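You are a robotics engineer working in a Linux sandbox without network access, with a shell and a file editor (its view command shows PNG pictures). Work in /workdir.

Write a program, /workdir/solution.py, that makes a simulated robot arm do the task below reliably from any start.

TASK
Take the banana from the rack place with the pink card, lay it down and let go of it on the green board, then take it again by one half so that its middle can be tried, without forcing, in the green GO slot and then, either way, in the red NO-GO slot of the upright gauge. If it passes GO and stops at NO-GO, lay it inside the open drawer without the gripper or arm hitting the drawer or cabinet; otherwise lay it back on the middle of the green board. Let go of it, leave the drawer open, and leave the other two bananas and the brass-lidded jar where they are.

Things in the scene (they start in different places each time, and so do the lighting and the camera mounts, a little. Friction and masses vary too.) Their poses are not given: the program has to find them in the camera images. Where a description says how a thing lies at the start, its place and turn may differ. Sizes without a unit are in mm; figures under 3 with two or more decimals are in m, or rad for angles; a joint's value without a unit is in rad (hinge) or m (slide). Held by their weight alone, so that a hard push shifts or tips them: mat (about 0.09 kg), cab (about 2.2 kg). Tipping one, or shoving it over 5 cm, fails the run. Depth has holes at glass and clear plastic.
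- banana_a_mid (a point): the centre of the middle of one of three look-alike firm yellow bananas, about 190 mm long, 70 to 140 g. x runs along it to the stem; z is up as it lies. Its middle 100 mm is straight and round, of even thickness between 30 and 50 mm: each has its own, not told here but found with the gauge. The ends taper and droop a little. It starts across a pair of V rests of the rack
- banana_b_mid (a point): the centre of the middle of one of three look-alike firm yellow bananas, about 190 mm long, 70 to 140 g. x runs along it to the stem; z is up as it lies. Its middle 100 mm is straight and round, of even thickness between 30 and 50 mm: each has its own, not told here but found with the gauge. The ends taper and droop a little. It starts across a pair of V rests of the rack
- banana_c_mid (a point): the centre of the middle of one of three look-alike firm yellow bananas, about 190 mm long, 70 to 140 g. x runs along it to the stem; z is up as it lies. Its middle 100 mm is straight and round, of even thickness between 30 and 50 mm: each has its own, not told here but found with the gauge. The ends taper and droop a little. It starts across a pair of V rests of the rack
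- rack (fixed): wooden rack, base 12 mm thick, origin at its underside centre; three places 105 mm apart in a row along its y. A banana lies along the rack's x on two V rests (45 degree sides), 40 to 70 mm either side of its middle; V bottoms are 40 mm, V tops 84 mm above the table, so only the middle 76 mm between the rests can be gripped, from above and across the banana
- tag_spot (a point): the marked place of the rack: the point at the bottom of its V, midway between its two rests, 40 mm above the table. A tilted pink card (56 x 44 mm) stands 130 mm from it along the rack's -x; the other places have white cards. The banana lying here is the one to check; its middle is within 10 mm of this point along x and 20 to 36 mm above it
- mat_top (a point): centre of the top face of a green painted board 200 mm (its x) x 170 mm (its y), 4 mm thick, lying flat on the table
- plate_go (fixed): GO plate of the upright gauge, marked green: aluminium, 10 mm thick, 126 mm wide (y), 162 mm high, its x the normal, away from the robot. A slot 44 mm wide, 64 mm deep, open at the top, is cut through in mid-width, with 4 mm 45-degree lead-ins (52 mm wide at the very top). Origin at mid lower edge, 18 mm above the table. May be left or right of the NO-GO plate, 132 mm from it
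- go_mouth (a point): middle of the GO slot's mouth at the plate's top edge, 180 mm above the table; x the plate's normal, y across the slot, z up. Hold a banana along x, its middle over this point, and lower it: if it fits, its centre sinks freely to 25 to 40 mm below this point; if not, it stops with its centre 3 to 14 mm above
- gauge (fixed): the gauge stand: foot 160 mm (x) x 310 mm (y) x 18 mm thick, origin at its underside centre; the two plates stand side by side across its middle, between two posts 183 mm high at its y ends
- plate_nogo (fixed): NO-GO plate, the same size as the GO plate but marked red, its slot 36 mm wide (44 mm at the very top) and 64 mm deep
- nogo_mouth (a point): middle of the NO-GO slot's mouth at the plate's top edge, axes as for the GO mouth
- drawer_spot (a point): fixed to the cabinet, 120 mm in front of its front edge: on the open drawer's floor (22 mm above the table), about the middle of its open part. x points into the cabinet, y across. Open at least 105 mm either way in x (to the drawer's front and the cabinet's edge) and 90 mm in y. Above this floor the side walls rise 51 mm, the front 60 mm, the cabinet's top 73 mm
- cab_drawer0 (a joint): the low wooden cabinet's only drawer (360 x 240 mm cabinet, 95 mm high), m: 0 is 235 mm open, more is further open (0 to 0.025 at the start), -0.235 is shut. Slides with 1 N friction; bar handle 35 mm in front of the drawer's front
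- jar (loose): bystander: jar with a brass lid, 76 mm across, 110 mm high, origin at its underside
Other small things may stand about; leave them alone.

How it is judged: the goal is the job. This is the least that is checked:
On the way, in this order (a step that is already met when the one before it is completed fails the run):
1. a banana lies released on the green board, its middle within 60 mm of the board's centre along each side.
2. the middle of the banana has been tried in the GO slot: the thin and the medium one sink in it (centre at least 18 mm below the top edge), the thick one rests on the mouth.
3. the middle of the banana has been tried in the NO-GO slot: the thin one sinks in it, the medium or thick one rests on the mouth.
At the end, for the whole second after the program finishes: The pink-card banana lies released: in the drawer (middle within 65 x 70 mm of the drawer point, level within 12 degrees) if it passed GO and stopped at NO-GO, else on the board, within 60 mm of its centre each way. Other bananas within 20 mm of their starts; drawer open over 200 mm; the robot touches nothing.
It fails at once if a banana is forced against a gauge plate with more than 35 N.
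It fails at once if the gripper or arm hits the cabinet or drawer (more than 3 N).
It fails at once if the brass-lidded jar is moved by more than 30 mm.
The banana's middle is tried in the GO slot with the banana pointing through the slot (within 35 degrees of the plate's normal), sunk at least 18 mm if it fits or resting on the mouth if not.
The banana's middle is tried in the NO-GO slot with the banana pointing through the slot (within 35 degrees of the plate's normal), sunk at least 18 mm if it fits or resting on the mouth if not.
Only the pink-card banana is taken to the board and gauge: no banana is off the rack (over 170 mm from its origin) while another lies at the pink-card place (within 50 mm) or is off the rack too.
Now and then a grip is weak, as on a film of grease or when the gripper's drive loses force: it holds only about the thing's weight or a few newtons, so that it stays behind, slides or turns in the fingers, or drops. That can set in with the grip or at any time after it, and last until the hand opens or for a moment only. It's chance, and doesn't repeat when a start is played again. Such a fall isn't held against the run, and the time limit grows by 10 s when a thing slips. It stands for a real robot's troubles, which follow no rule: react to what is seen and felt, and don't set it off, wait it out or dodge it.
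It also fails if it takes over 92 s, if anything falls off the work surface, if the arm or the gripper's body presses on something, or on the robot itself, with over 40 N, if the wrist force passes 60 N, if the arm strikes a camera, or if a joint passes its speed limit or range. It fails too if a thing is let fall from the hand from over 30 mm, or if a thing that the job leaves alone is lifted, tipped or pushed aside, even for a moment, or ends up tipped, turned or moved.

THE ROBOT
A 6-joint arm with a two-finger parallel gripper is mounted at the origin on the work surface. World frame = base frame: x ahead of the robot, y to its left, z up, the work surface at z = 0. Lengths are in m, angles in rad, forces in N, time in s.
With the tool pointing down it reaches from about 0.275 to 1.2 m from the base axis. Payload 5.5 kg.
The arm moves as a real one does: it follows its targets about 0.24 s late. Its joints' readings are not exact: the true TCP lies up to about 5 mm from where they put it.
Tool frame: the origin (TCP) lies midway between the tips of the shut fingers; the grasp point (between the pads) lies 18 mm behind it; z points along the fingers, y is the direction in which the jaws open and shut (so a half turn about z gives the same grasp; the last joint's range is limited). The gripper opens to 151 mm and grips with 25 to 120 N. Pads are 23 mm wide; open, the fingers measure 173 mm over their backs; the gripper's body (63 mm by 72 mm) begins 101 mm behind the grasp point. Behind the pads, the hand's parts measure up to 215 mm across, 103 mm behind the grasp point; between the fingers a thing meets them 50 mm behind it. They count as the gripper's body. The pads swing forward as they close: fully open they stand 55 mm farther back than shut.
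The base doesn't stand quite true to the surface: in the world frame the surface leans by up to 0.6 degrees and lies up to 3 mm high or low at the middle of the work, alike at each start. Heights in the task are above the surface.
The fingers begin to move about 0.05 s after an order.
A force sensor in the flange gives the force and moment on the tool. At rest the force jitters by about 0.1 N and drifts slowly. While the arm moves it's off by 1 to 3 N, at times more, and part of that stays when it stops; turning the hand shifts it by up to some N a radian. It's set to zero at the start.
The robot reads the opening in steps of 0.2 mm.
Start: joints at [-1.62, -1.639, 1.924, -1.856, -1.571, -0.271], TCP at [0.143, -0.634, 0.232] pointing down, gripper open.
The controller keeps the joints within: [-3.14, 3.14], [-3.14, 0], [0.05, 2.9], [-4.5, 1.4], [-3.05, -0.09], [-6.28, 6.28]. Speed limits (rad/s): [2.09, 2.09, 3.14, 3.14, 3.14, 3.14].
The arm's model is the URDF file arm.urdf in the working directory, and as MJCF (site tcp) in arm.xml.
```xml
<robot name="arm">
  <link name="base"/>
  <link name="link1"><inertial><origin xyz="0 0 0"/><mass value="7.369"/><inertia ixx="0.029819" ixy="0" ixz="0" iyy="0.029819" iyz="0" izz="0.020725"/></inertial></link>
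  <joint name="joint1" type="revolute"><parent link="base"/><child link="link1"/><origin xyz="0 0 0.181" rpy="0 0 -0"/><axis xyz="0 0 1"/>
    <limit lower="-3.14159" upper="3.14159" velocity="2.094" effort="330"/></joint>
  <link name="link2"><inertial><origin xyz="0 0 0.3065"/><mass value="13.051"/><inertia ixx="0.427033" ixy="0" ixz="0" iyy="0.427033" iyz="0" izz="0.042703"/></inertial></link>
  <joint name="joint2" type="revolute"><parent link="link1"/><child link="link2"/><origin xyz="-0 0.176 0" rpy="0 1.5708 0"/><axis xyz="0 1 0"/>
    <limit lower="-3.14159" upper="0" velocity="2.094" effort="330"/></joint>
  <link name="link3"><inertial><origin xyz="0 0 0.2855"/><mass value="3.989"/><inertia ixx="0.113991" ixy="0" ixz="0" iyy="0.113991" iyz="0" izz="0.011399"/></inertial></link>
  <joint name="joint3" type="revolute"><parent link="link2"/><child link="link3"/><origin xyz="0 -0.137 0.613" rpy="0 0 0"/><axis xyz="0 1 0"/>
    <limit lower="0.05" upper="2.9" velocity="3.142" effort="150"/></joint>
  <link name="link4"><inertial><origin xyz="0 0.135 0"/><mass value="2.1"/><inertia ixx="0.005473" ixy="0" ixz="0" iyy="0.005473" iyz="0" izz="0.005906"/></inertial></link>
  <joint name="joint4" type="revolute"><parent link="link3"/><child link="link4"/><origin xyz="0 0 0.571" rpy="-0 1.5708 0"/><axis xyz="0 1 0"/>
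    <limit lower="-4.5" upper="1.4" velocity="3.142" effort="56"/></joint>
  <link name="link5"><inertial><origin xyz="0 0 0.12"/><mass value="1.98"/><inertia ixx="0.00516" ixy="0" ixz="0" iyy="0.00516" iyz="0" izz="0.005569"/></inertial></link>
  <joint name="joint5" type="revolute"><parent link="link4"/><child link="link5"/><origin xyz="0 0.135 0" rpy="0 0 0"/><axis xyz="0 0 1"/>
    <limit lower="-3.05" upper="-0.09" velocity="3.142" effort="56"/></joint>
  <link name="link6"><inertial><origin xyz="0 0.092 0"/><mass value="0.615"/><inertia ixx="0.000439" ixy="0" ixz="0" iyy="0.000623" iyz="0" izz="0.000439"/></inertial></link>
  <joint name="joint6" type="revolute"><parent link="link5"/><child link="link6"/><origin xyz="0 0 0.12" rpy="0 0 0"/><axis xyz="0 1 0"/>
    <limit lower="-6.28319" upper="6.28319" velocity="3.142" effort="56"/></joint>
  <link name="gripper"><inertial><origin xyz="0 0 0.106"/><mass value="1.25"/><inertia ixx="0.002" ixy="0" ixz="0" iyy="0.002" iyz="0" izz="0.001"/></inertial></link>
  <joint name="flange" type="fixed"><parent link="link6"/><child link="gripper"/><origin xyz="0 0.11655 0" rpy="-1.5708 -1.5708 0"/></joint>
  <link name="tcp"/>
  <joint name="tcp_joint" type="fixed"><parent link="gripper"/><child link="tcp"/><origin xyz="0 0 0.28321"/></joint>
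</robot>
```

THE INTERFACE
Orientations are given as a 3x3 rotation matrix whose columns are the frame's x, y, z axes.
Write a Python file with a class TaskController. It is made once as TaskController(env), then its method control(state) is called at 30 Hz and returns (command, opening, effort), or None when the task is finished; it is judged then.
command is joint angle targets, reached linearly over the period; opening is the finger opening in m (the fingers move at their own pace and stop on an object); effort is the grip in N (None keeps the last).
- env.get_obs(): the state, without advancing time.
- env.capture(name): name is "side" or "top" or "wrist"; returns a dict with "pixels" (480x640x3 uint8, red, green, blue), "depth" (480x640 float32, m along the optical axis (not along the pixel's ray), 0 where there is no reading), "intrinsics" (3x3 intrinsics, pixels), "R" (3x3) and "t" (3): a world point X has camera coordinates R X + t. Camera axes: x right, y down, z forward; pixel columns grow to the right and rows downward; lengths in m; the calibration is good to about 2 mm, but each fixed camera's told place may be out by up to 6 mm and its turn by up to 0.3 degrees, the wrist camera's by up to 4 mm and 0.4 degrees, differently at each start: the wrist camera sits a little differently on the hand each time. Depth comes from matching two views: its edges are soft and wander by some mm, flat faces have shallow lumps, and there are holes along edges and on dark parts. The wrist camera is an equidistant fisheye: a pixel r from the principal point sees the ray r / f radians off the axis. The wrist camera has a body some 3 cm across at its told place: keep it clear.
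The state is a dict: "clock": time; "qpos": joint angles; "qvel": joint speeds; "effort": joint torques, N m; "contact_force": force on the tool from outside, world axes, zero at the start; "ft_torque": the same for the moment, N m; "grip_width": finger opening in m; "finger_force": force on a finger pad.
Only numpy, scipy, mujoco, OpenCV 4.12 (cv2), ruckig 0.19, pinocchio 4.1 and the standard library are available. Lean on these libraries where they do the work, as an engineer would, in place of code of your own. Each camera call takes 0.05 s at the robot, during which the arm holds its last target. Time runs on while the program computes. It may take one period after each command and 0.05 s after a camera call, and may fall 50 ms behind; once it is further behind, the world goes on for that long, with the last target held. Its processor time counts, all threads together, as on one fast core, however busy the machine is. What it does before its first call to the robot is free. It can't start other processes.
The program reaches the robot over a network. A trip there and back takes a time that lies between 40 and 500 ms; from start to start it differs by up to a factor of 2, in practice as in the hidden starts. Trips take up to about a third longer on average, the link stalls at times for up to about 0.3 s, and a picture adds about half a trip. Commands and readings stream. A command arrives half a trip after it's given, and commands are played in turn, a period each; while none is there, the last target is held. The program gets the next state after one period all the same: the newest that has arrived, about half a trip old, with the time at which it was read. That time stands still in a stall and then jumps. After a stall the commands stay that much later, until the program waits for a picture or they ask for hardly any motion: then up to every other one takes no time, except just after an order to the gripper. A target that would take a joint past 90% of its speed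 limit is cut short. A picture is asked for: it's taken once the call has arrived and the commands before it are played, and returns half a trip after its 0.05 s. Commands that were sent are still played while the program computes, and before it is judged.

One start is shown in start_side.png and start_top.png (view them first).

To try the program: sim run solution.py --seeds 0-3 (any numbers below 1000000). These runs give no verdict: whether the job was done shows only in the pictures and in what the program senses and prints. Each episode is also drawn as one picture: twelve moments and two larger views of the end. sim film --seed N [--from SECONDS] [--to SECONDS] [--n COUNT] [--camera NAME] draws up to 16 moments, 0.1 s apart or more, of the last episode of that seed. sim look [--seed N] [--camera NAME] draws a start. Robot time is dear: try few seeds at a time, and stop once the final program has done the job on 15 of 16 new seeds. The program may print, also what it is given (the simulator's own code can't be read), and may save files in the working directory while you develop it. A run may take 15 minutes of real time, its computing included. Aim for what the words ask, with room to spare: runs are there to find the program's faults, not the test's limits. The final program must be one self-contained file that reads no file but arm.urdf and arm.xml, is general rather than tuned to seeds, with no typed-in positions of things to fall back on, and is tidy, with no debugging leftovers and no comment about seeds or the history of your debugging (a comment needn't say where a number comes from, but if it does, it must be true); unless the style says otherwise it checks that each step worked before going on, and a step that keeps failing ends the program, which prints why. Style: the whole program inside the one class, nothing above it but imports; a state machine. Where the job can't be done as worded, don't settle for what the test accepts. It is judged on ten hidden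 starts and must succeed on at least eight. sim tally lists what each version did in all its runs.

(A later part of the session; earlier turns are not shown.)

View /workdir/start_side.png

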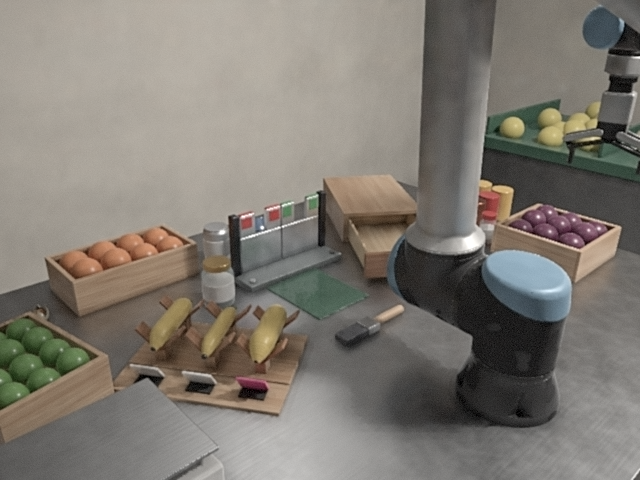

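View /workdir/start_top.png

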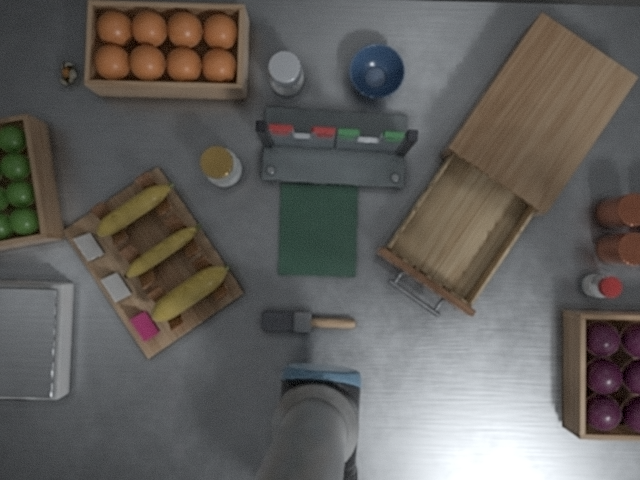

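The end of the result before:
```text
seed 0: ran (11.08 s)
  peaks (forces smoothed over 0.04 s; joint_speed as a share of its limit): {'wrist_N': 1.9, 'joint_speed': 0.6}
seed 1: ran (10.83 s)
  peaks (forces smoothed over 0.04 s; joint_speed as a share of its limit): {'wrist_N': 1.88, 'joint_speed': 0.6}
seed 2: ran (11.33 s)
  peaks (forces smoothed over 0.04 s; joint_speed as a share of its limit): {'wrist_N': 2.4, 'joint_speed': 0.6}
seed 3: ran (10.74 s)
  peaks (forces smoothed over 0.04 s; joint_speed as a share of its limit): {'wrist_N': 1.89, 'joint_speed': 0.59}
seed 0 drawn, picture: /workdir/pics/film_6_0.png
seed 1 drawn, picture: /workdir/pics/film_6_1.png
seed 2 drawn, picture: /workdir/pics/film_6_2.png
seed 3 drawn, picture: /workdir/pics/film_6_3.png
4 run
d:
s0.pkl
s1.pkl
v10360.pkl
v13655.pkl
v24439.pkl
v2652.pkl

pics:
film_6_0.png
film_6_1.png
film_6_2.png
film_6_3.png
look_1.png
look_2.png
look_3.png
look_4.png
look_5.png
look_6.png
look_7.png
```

```bash
cd /workdir; cat > u.py <<'E'
import pickle,numpy as np,cv2,mujoco,glob
np.set_printoptions(precision=4,suppress=True,linewidth=160)
m=mujoco.MjModel.from_xml_path('arm.xml');d=mujoco.MjData(m)
def fk(q):
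    d.qpos[:]=q;mujoco.mj_kinematics(m,d);return d.site_xpos[0].copy(),d.site_xmat[0].reshape(3,3).copy()
def cloud(c,fish=True):
    K=c['intrinsics'];v,u=np.mgrid[:480,:640];x=(u-K[0,2])/K[0,0];y=(v-K[1,2])/K[1,1]
    if fish:
        r=np.hypot(x,y)+1e-9;s=np.tan(r)/r;x=x*s;y=y*s
    return (np.dstack([x,y,np.ones_like(x)])*c['depth'][...,None]-c['t'])@c['R']
def hm(c,fish=True):
    P=cloud(c,fish);h=cv2.applyColorMap(np.clip((P[...,2]+.01)/.21*255,0,255).astype('uint8'),cv2.COLORMAP_TURBO);h[c['depth']==0]=0;return h
E
python -c "
from u import *
F=sorted(glob.glob('d/v*.pkl'));print(F)
O=[pickle.load(open(f,'rb')) for f in F]
cv2.imwrite('m.png',np.vstack([np.hstack([o[n]['pixels'][...,::-1] for n in ('drawer','gauge','board','rack')]) for o in O]))
o=O[0]
cv2.imwrite('m2.png',np.vstack([np.hstack([o['gauge']['pixels'][...,::-1],hm(o['gauge']),o['side2']['pixels'][...,::-1]]),np.hstack([o['rack']['pixels'][...,::-1],hm(o['rack']),hm(o['board'])])]))
for st,q in o['log'][::4]:
    print(round(st['clock'],3),fk(q)[0],fk(st['qpos'])[0],st['contact_force'],st['ft_torque'],st['grip_width'])
"
```

View /workdir/m.png

View /workdir/m2.png

```text
['d/v10360.pkl', 'd/v13655.pkl', 'd/v24439.pkl', 'd/v2652.pkl']
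0.0 [ 0.143  -0.6341  0.2321] [ 0.143  -0.6341  0.232 ] [0. 0. 0.] [-0.0001  0.0009  0.0007] 0.150752
0.575 [ 0.1482 -0.631   0.2382] [ 0.143  -0.6341  0.232 ] [-0.1099  0.1782  0.1471] [ 0.0063  0.005  -0.0049] 0.150752
0.742 [ 0.164  -0.6216  0.257 ] [ 0.1431 -0.634   0.2321] [-0.1683  0.1782 -0.1773] [-0.0269  0.0401  0.0103] 0.140896
0.867 [ 0.1837 -0.6097  0.2806] [ 0.1452 -0.6326  0.2345] [-0.8417 -1.2788 -0.9872] [-0.0687  0.1027  0.0013] 0.122976
0.983 [ 0.1971 -0.6017  0.2965] [ 0.152  -0.6286  0.2425] [-1.2677 -0.5606 -0.0208] [-0.0728  0.1272  0.0049] 0.101696
1.142 [ 0.2 -0.6  0.3] [ 0.169  -0.619   0.2627] [-0.6243 -0.9475  0.4929] [-0.0051 -0.0013  0.0079] 0.075264
1.275 [ 0.2 -0.6  0.3] [ 0.1839 -0.6104  0.2807] [ 0.1162 -0.6712  1.0486] [ 0.0599 -0.1287  0.0059] 0.07504
1.408 [ 0.2 -0.6  0.3] [ 0.1933 -0.6046  0.2921] [ 0.6894 -0.5085 -0.3327] [ 0.0553 -0.1132  0.0027] 0.07504
1.542 [ 0.2 -0.6  0.3] [ 0.1975 -0.6018  0.297 ] [ 0.0891 -0.2425 -0.2468] [ 0.036  -0.0464  0.0098] 0.07504
1.667 [ 0.2 -0.6  0.3] [ 0.199  -0.6007  0.2989] [-0.5969 -0.5203 -0.3699] [ 0.0248 -0.0247  0.0115] 0.07504
1.8 [ 0.2034 -0.5963  0.2997] [ 0.1996 -0.6003  0.2996] [-0.6265 -0.392  -0.3962] [ 0.0195 -0.0169  0.0051] 0.07504
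1.942 [ 0.2171 -0.5815  0.2985] [ 0.1999 -0.6     0.2999] [-0.6542 -0.3454 -0.4091] [-0.015   0.0123 -0.0032] 0.07504
2.075 [ 0.2443 -0.5519  0.2962] [ 0.2016 -0.5982  0.2998] [-0.738  -1.0169 -0.8402] [-0.1039  0.0977  0.0126] 0.07504
2.208 [ 0.2846 -0.5082  0.2927] [ 0.209  -0.5904  0.2992] [-1.5563 -0.303  -0.1362] [-0.2031  0.1907 -0.0023] 0.07504
2.342 [ 0.3344 -0.4541  0.2885] [ 0.2267 -0.5719  0.2977] [-1.4385 -1.5593 -0.034 ] [-0.2226  0.2251  0.0002] 0.07504
2.467 [ 0.3887 -0.3952  0.2838] [ 0.2545 -0.5432  0.2956] [-1.4635 -1.8087 -0.6537] [-0.2098  0.215  -0.0101] 0.07504
2.608 [ 0.4414 -0.3379  0.2793] [ 0.2983 -0.4983  0.2922] [-1.1672 -0.1674 -0.3779] [-0.1466  0.1498  0.002 ] 0.07504
2.733 [ 0.487  -0.2884  0.2754] [ 0.3443 -0.4506  0.2883] [ 1.0722  0.9894 -2.302 ] [-0.0783  0.0652  0.0005] 0.07504
2.867 [ 0.521  -0.2515  0.2725] [ 0.3959 -0.3961  0.2839] [-0.7778  1.2264  0.1379] [ 0.018  -0.0365 -0.0026] 0.07504
2.983 [ 0.5414 -0.2294  0.2707] [ 0.439  -0.3493  0.2801] [ 0.7483  1.0991 -0.0134] [ 0.1142 -0.1122 -0.0012] 0.07504
3.142 [ 0.5492 -0.2208  0.2701] [ 0.4882 -0.294   0.2758] [1.1869 1.0889 0.0631] [ 0.2063 -0.1757 -0.0066] 0.07504
3.267 [ 0.55 -0.22  0.27] [ 0.5159 -0.2615  0.2732] [ 0.6457  1.8041 -0.1867] [ 0.2221 -0.1778  0.001 ] 0.07504
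3.4 [ 0.55 -0.22  0.27] [ 0.5345 -0.2391  0.2715] [ 0.9433  2.3217 -0.0525] [ 0.195  -0.1465  0.0046] 0.07504
3.533 [ 0.55 -0.22  0.27] [ 0.5438 -0.2276  0.2706] [ 1.3328  1.7122 -0.0216] [ 0.1114 -0.0759 -0.0048] 0.07504
3.667 [ 0.55 -0.22  0.27] [ 0.5477 -0.2229  0.2702] [0.1505 0.8144 0.3996] [ 0.0359 -0.0251 -0.0088] 0.07504
4.033 [ 0.5502 -0.2196  0.27  ] [ 0.5499 -0.2202  0.27  ] [-0.2436  1.1224  0.2451] [-0.0246  0.0152 -0.0047] 0.07504
4.15 [ 0.5553 -0.2111  0.2696] [ 0.5499 -0.2201  0.27  ] [-0.2192  1.2177  0.5392] [-0.0173  0.0239 -0.0108] 0.07504
4.3 [ 0.5702 -0.1863  0.2687] [ 0.5501 -0.2198  0.27  ] [0.062  0.4449 0.4925] [-0.0682  0.0658 -0.0022] 0.060032
4.433 [ 0.5948 -0.1454  0.267 ] [ 0.5524 -0.2162  0.2698] [-0.7772  0.373   0.3331] [-0.1951  0.1315 -0.0211] 0.060032
4.558 [ 0.625 -0.095  0.265] [ 0.5598 -0.2043  0.2694] [-0.321   0.1627 -0.0773] [-0.2731  0.1883 -0.0087] 0.060032
4.675 [ 0.6552 -0.0446  0.263 ] [ 0.5733 -0.1828  0.2685] [-0.9629 -0.4704  1.2674] [-0.2578  0.1799 -0.0092] 0.060032
4.733 [ 0.6798 -0.0037  0.2613] [ 0.5825 -0.1683  0.268 ] [ 0.2993 -0.2576  1.6592] [-0.2296  0.1582 -0.0105] 0.060032
4.967 [0.6947 0.0211 0.2604] [ 0.6263 -0.0973  0.2654] [ 0.2067  3.1209 -0.3384] [ 0.361  -0.2401  0.0007] 0.060032
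5.075 [0.6998 0.0296 0.26  ] [ 0.6397 -0.0736  0.2643] [-0.4582  1.078  -0.7085] [-0.1337  0.1172 -0.0089] 0.060032
5.225 [0.7  0.03 0.26] [ 0.6609 -0.0382  0.263 ] [-0.1526  1.6697 -0.9709] [-0.0005  0.0114 -0.0139] 0.060032
5.35 [0.7  0.03 0.26] [ 0.6779 -0.0096  0.2619] [-0.4529  3.0668 -0.2758] [ 0.1417 -0.0895 -0.0143] 0.060032
5.492 [0.7  0.03 0.26] [0.6907 0.013  0.2609] [-0.3901  3.2108  0.1173] [ 0.1808 -0.1004 -0.0162] 0.060032
5.608 [0.7  0.03 0.26] [0.6959 0.0225 0.2603] [-0.2184  2.5    -0.1104] [ 0.0936 -0.0447 -0.0143] 0.060032
5.983 [0.6983 0.0299 0.2595] [0.6998 0.0296 0.26  ] [-0.9098  1.7609  0.487 ] [-0.019   0.031  -0.0135] 0.060032
6.133 [0.6827 0.0291 0.2548] [0.6999 0.0299 0.26  ] [-0.6298  1.9628  0.3189] [-0.0327  0.018  -0.0198] 0.06496
6.258 [0.6477 0.0274 0.2443] [0.6989 0.0298 0.2597] [0.634  1.1651 0.4499] [-0.026  -0.046  -0.0064] 0.07504
6.392 [0.6   0.025 0.23 ] [0.6919 0.0295 0.2576] [ 1.2277  2.366  -0.487 ] [-0.0156 -0.2125 -0.0107] 0.07504
6.525 [0.5523 0.0226 0.2157] [0.6721 0.0283 0.2519] [ 2.1011  1.1926 -0.2796] [-0.0174 -0.219  -0.0023] 0.07504
6.658 [0.5173 0.0209 0.2052] [0.6391 0.0263 0.2426] [ 0.2147  0.6847 -0.68  ] [-0.017  -0.1495  0.0086] 0.07504
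6.8 [0.5017 0.0201 0.2005] [0.5948 0.0238 0.2301] [ 1.7265  2.757  -0.3125] [-0.0344  0.0563 -0.0018] 0.07504
6.933 [0.5  0.02 0.2 ] [0.5544 0.0218 0.2182] [-0.9582  2.076   1.0419] [-0.0547  0.2383 -0.0113] 0.07504
7.067 [0.5  0.02 0.2 ] [0.5252 0.0207 0.2089] [-1.8792  1.8887 -0.678 ] [-0.0372  0.2893 -0.0127] 0.07504
7.192 [0.5  0.02 0.2 ] [0.5106 0.0203 0.2039] [-0.8603  2.0705  0.0819] [-0.0411  0.2032 -0.0176] 0.07504
7.317 [0.5  0.02 0.2 ] [0.5043 0.0201 0.2016] [-1.6631  1.7034 -0.3082] [-0.0318  0.1071 -0.0089] 0.07504
7.925 [0.4999 0.0204 0.2   ] [0.5  0.02 0.2 ] [-0.3555  2.1926 -0.4002] [-0.0284  0.0301 -0.0056] 0.07504
8.067 [0.4986 0.0288 0.2   ] [0.5  0.02 0.2 ] [-0.31    2.3387 -0.1433] [-0.0349  0.0316  0.0015] 0.07504
8.192 [0.4945 0.0542 0.2   ] [0.5    0.0203 0.2   ] [ 0.2805  1.8028 -0.5329] [-0.0828  0.0187 -0.0031] 0.07504
8.342 [0.4875 0.0973 0.2   ] [0.4993 0.0247 0.2   ] [-0.3635  0.7062  0.068 ] [-0.2046  0.0112 -0.0095] 0.07504
8.475 [0.4786 0.1527 0.2   ] [0.4972 0.0389 0.2   ] [ 0.9942 -1.029   0.7866] [-0.3089 -0.0048 -0.0003] 0.07504
8.608 [0.4691 0.2119 0.2   ] [0.4933 0.0677 0.2   ] [ 0.3577 -0.6463 -1.1763] [-0.2987 -0.01   -0.0011] 0.07504
8.733 [0.4605 0.2649 0.2   ] [0.488  0.1075 0.2   ] [ 2.1331 -0.3103 -2.2849] [-0.2089 -0.0061 -0.0041] 0.07504
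8.85 [0.4542 0.3039 0.2   ] [0.4817 0.1523 0.2001] [-0.8054  0.5565  0.5757] [-0.1036  0.0176 -0.0101] 0.07504
9.0 [0.4509 0.3247 0.2   ] [0.4725 0.2125 0.2002] [-1.6248  1.3866 -0.1514] [ 0.0773  0.0347 -0.0078] 0.07504
9.125 [0.45   0.3299 0.2   ] [0.4649 0.2573 0.2003] [ 0.8346  0.0518 -0.748 ] [0.2072 0.0581 0.007 ] 0.07504
9.267 [0.45 0.33 0.2 ] [0.4576 0.295  0.2002] [ 0.4069  1.7763 -0.5629] [0.2388 0.0827 0.    ] 0.07504
9.375 [0.45 0.33 0.2 ] [0.454  0.3126 0.2001] [-0.0723  1.8312  0.3989] [ 0.1929  0.0808 -0.0065] 0.07504
9.542 [0.45 0.33 0.2 ] [0.4512 0.3247 0.2   ] [-0.0183  0.1257 -0.6153] [0.0665 0.0478 0.0004] 0.07504
9.617 [0.45 0.33 0.2 ] [0.4507 0.327  0.2   ] [-0.0262  0.7093 -0.0546] [ 0.0203  0.0489 -0.0091] 0.07504
```

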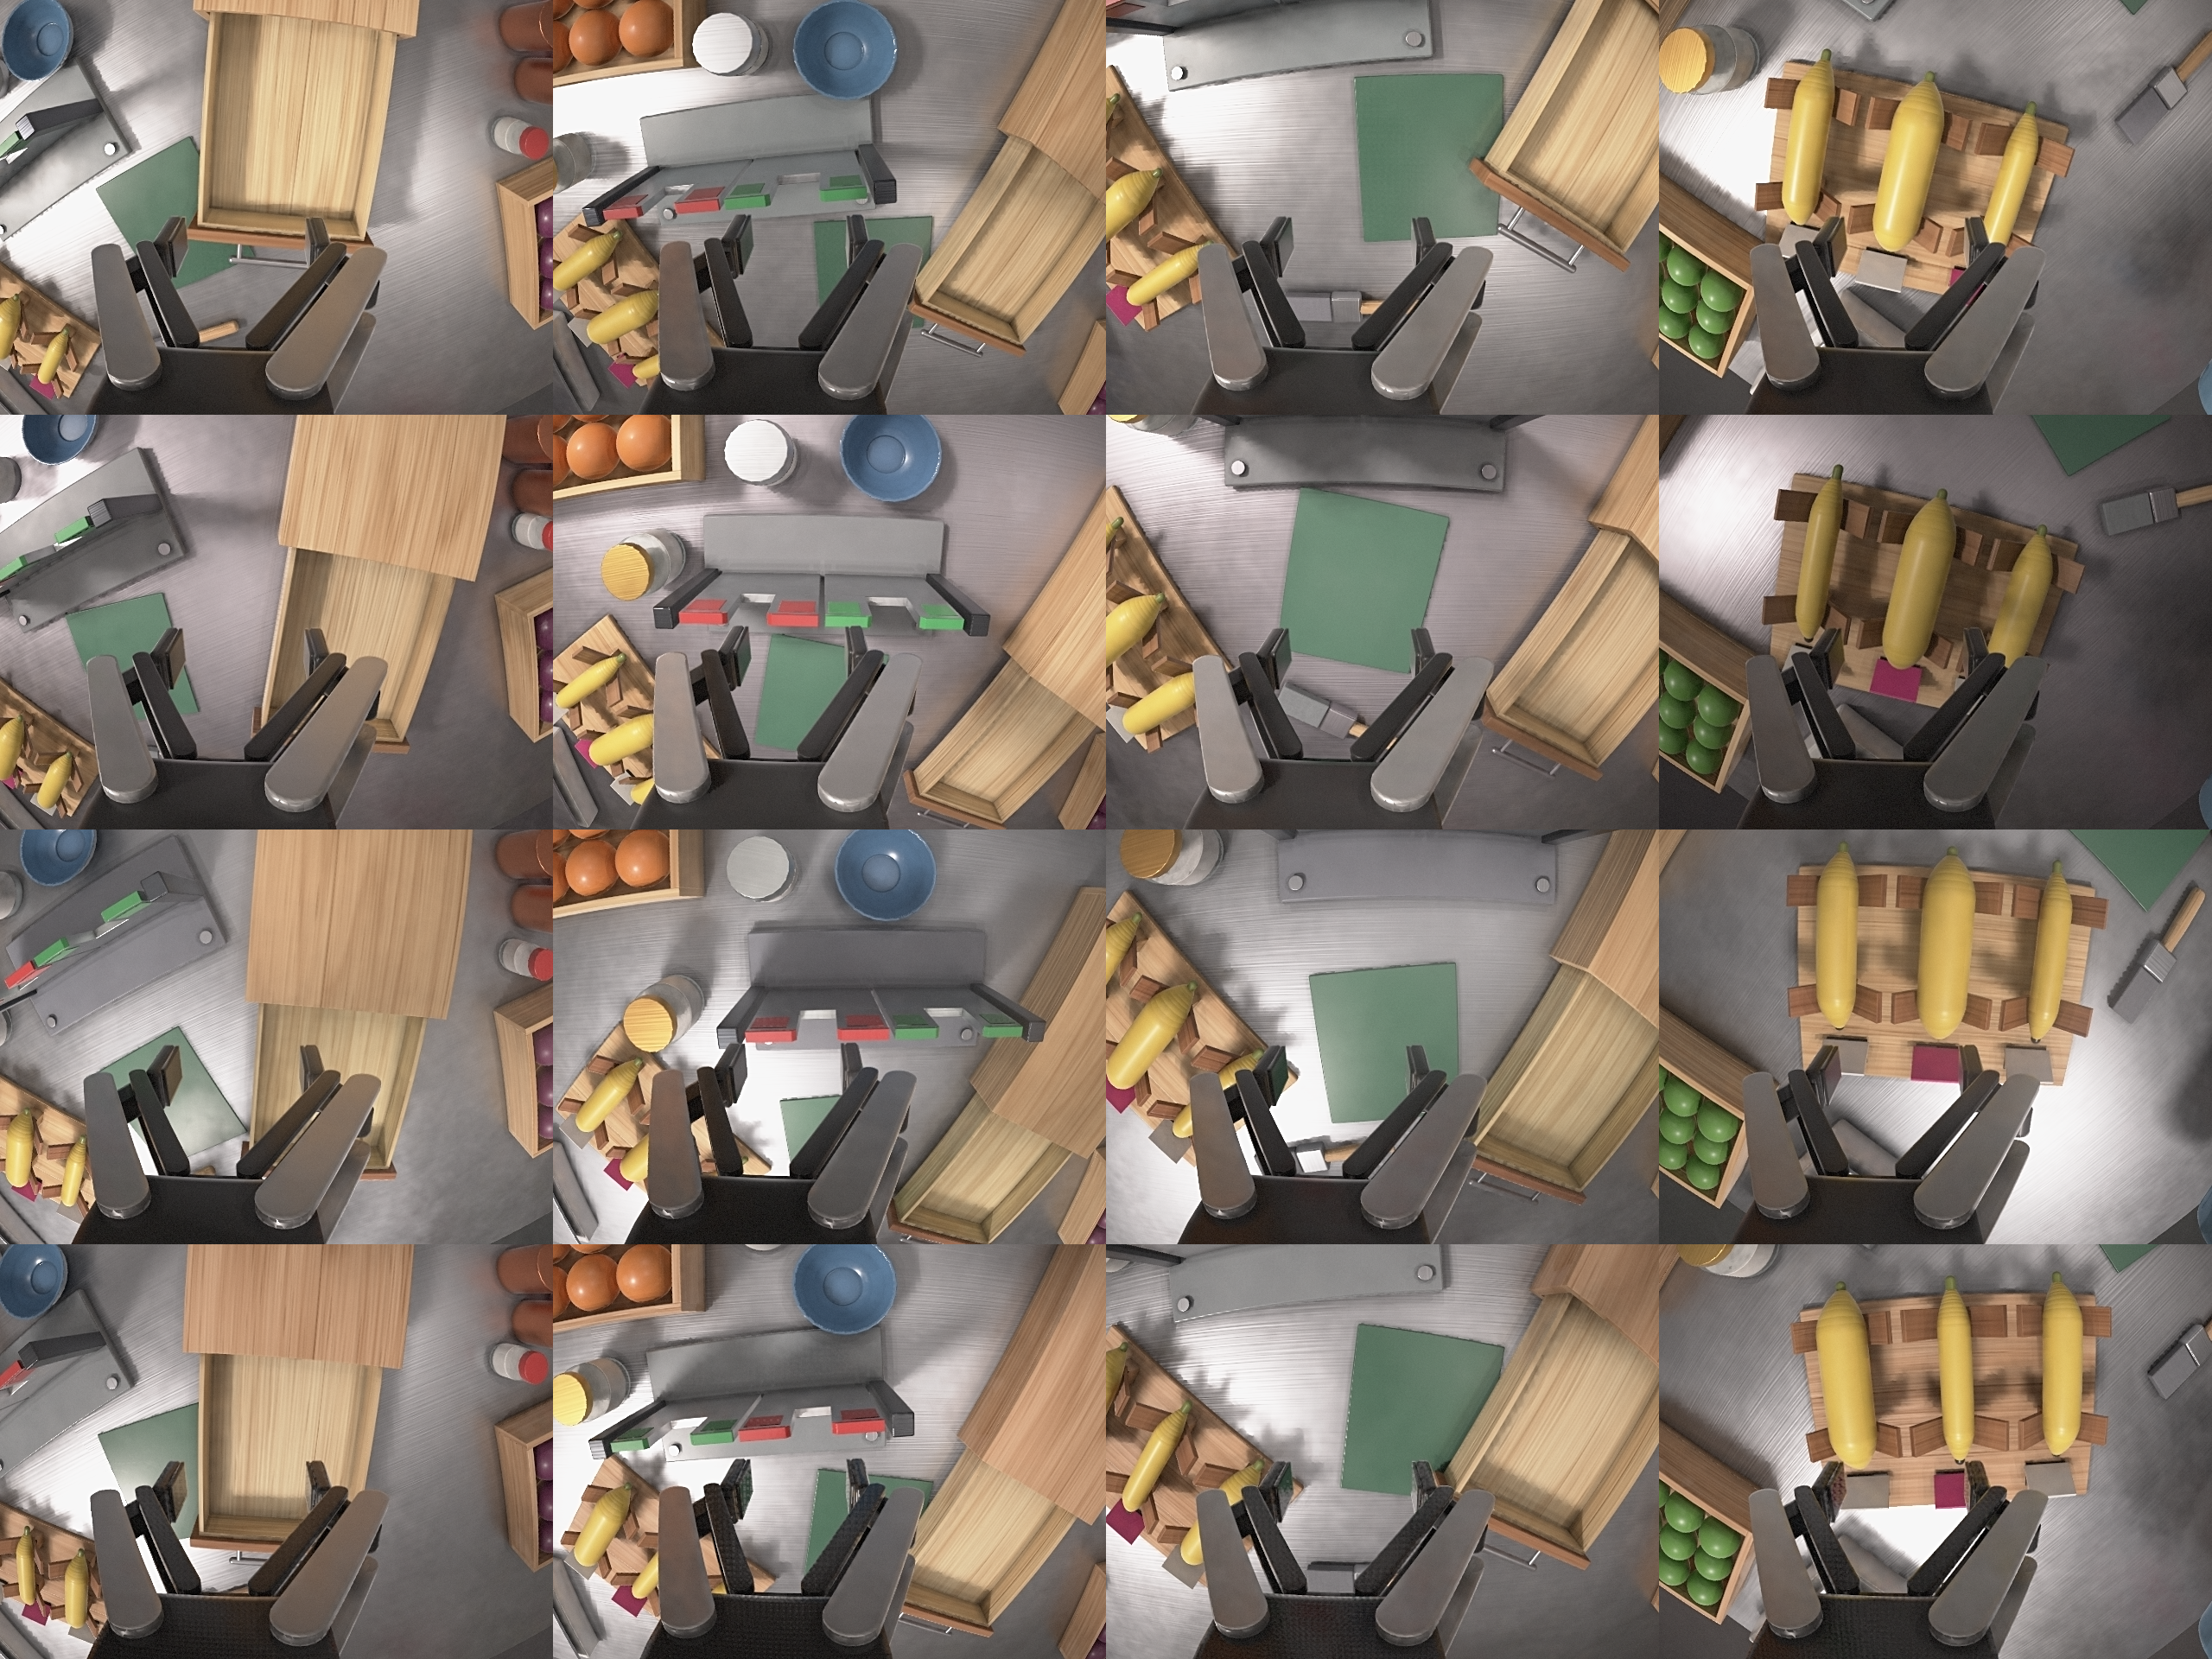

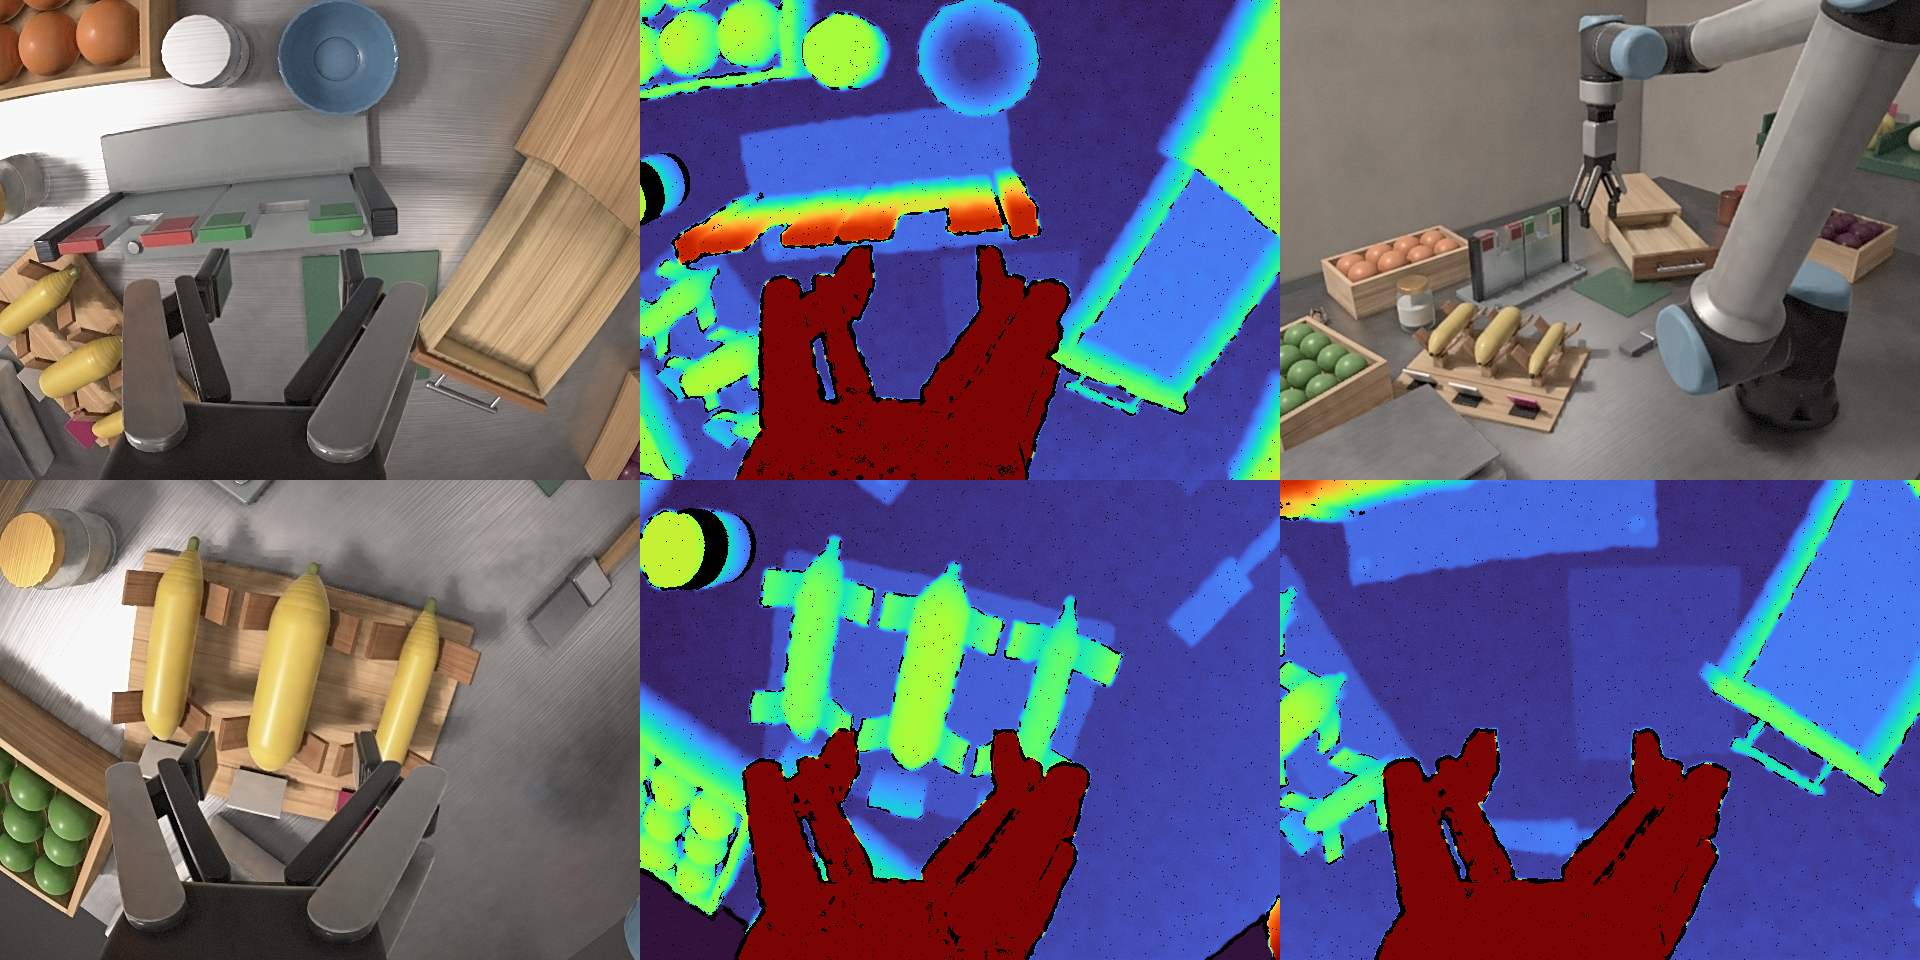

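```bash
cd /workdir; python -c "import matplotlib" ; cat > a.py <<'E'
from u import *
F=sorted(glob.glob('d/v*.pkl'))
O=[pickle.load(open(f,'rb')) for f in F]
def scat(a,b,col,ra,rb,s):
    im=np.full((int((rb[1]-rb[0])*s),int((ra[1]-ra[0])*s),3),60,'uint8')
    u=((a-ra[0])*s).astype(int);v=((rb[1]-b)*s).astype(int);k=(u>=0)&(v>=0)&(u<im.shape[1]-1)&(v<im.shape[0]-1)
    for x in np.arange(np.ceil(ra[0]*100),ra[1]*100): im[:,min(im.shape[1]-1,int((x/100-ra[0])*s))]=(90 if x%5 else 140)
    for x in np.arange(np.ceil(rb[0]*100),rb[1]*100): im[min(im.shape[0]-1,int((rb[1]-x/100)*s))]=(90 if x%5 else 140)
    for du in(0,1):
        for dv in (0,1): im[v[k]+dv,u[k]+du]=col[k]
    return im
if __name__=='__main__':
    o=O[1];c=o['board'];P=cloud(c);p,R=fk(c['q']);T=(P-p)@R;k=(c['depth']>0)&(T[...,2]<.02);T=T[k];col=np.zeros((len(T),3),'uint8')+255
    a=np.hstack([scat(T[:,1],-T[:,2],col,(-.1,.1),(-.02,.18),3000),scat(T[:,0],-T[:,2],col,(-.1,.1),(-.02,.18),3000)])
    c=o['gauge'];P=cloud(c);k=(c['depth']>0)&(P[...,2]<.2)&(P[...,2]>.1)&(abs(P[...,0]-.76)<.06);Q=P[k];col=c['pixels'][k][:,::-1]
    b=scat(-Q[:,1],Q[:,2],col,(-.2,.2),(.1,.2),3000);e=scat(-Q[:,1],Q[:,0],col,(-.2,.2),(.7,.82),3000)
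    cv2.imwrite('m.png',np.vstack([a,b[:,:1200],e[:,:1200]]))
    cv2.imwrite('m2.png',np.vstack([cv2.resize(o['gauge']['pixels'][170:280,60:600,::-1],None,fx=3,fy=3,interpolation=cv2.INTER_CUBIC) for o in O[:2]]+[cv2.resize(cv2.cvtColor(O[1]['rack']['pixels'],cv2.COLOR_RGB2BGR)[40:340,60:600],None,fx=3,fy=3)]))
    for o in O:
        for n in('top','rack','board','gauge','drawer'):
            c=o[n];P=cloud(c,n!='top');k=(c['depth']>0)&(abs(P[...,2])<.015);Q=P[k][::7]
            for i in range(5):
                A=np.c_[Q[:,:2]-[.6,0],np.ones(len(Q))];w=np.linalg.lstsq(A,Q[:,2],rcond=None)[0];r=Q[:,2]-A@w;Q=Q[abs(r)<2*r.std()]
            print(n,w,r.std())
E
python a.py
```

View /workdir/m.png

View /workdir/m2.png

```text
top [-0.0019  0.0007  0.0083] 0.0025018932448745246
rack [-0.015 -0.004 -0.001] 0.0007882751270577783
board [-0.0113  0.001  -0.0007] 0.0011843005487288795
gauge [-0.0127  0.0005 -0.0007] 0.0009634341988116711
drawer [-0.0114  0.0039 -0.0003] 0.0009093889966563587
top [-0.0049 -0.0028  0.0085] 0.0023750144770848304
rack [-0.0117  0.0017  0.0018] 0.0007520435675150879
board [-0.0141  0.0076  0.0028] 0.001046026897457363
gauge [-0.0147  0.0069  0.0039] 0.0009185869318069719
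drawer [-0.0106  0.0104  0.0056] 0.0008607509097387101
top [-0.0065  0.0046  0.0065] 0.0025077082688164725
rack [-0.0126  0.0004  0.0004] 0.0008356991883625939
board [-0.014   0.0061  0.0011] 0.0009539559634494032
gauge [-0.0146  0.0051  0.002 ] 0.0008685085102529137
drawer [-0.011   0.0091  0.0035] 0.0009068409189485782
top [-0.0052  0.0011  0.0081] 0.0023938803139000645
rack [-0.0095  0.0032  0.0003] 0.0007740844002500101
board [-0.0134  0.0102  0.0014] 0.0009634375496482564
gauge [-0.014   0.0093  0.0021] 0.0008686179353445422
drawer [-0.0091  0.0125  0.0046] 0.0008682410588066719
Traceback (most recent call last):
  File "<string>", line 1, in <module>
    import matplotlib
ModuleNotFoundError: No module named 'matplotlib'
```

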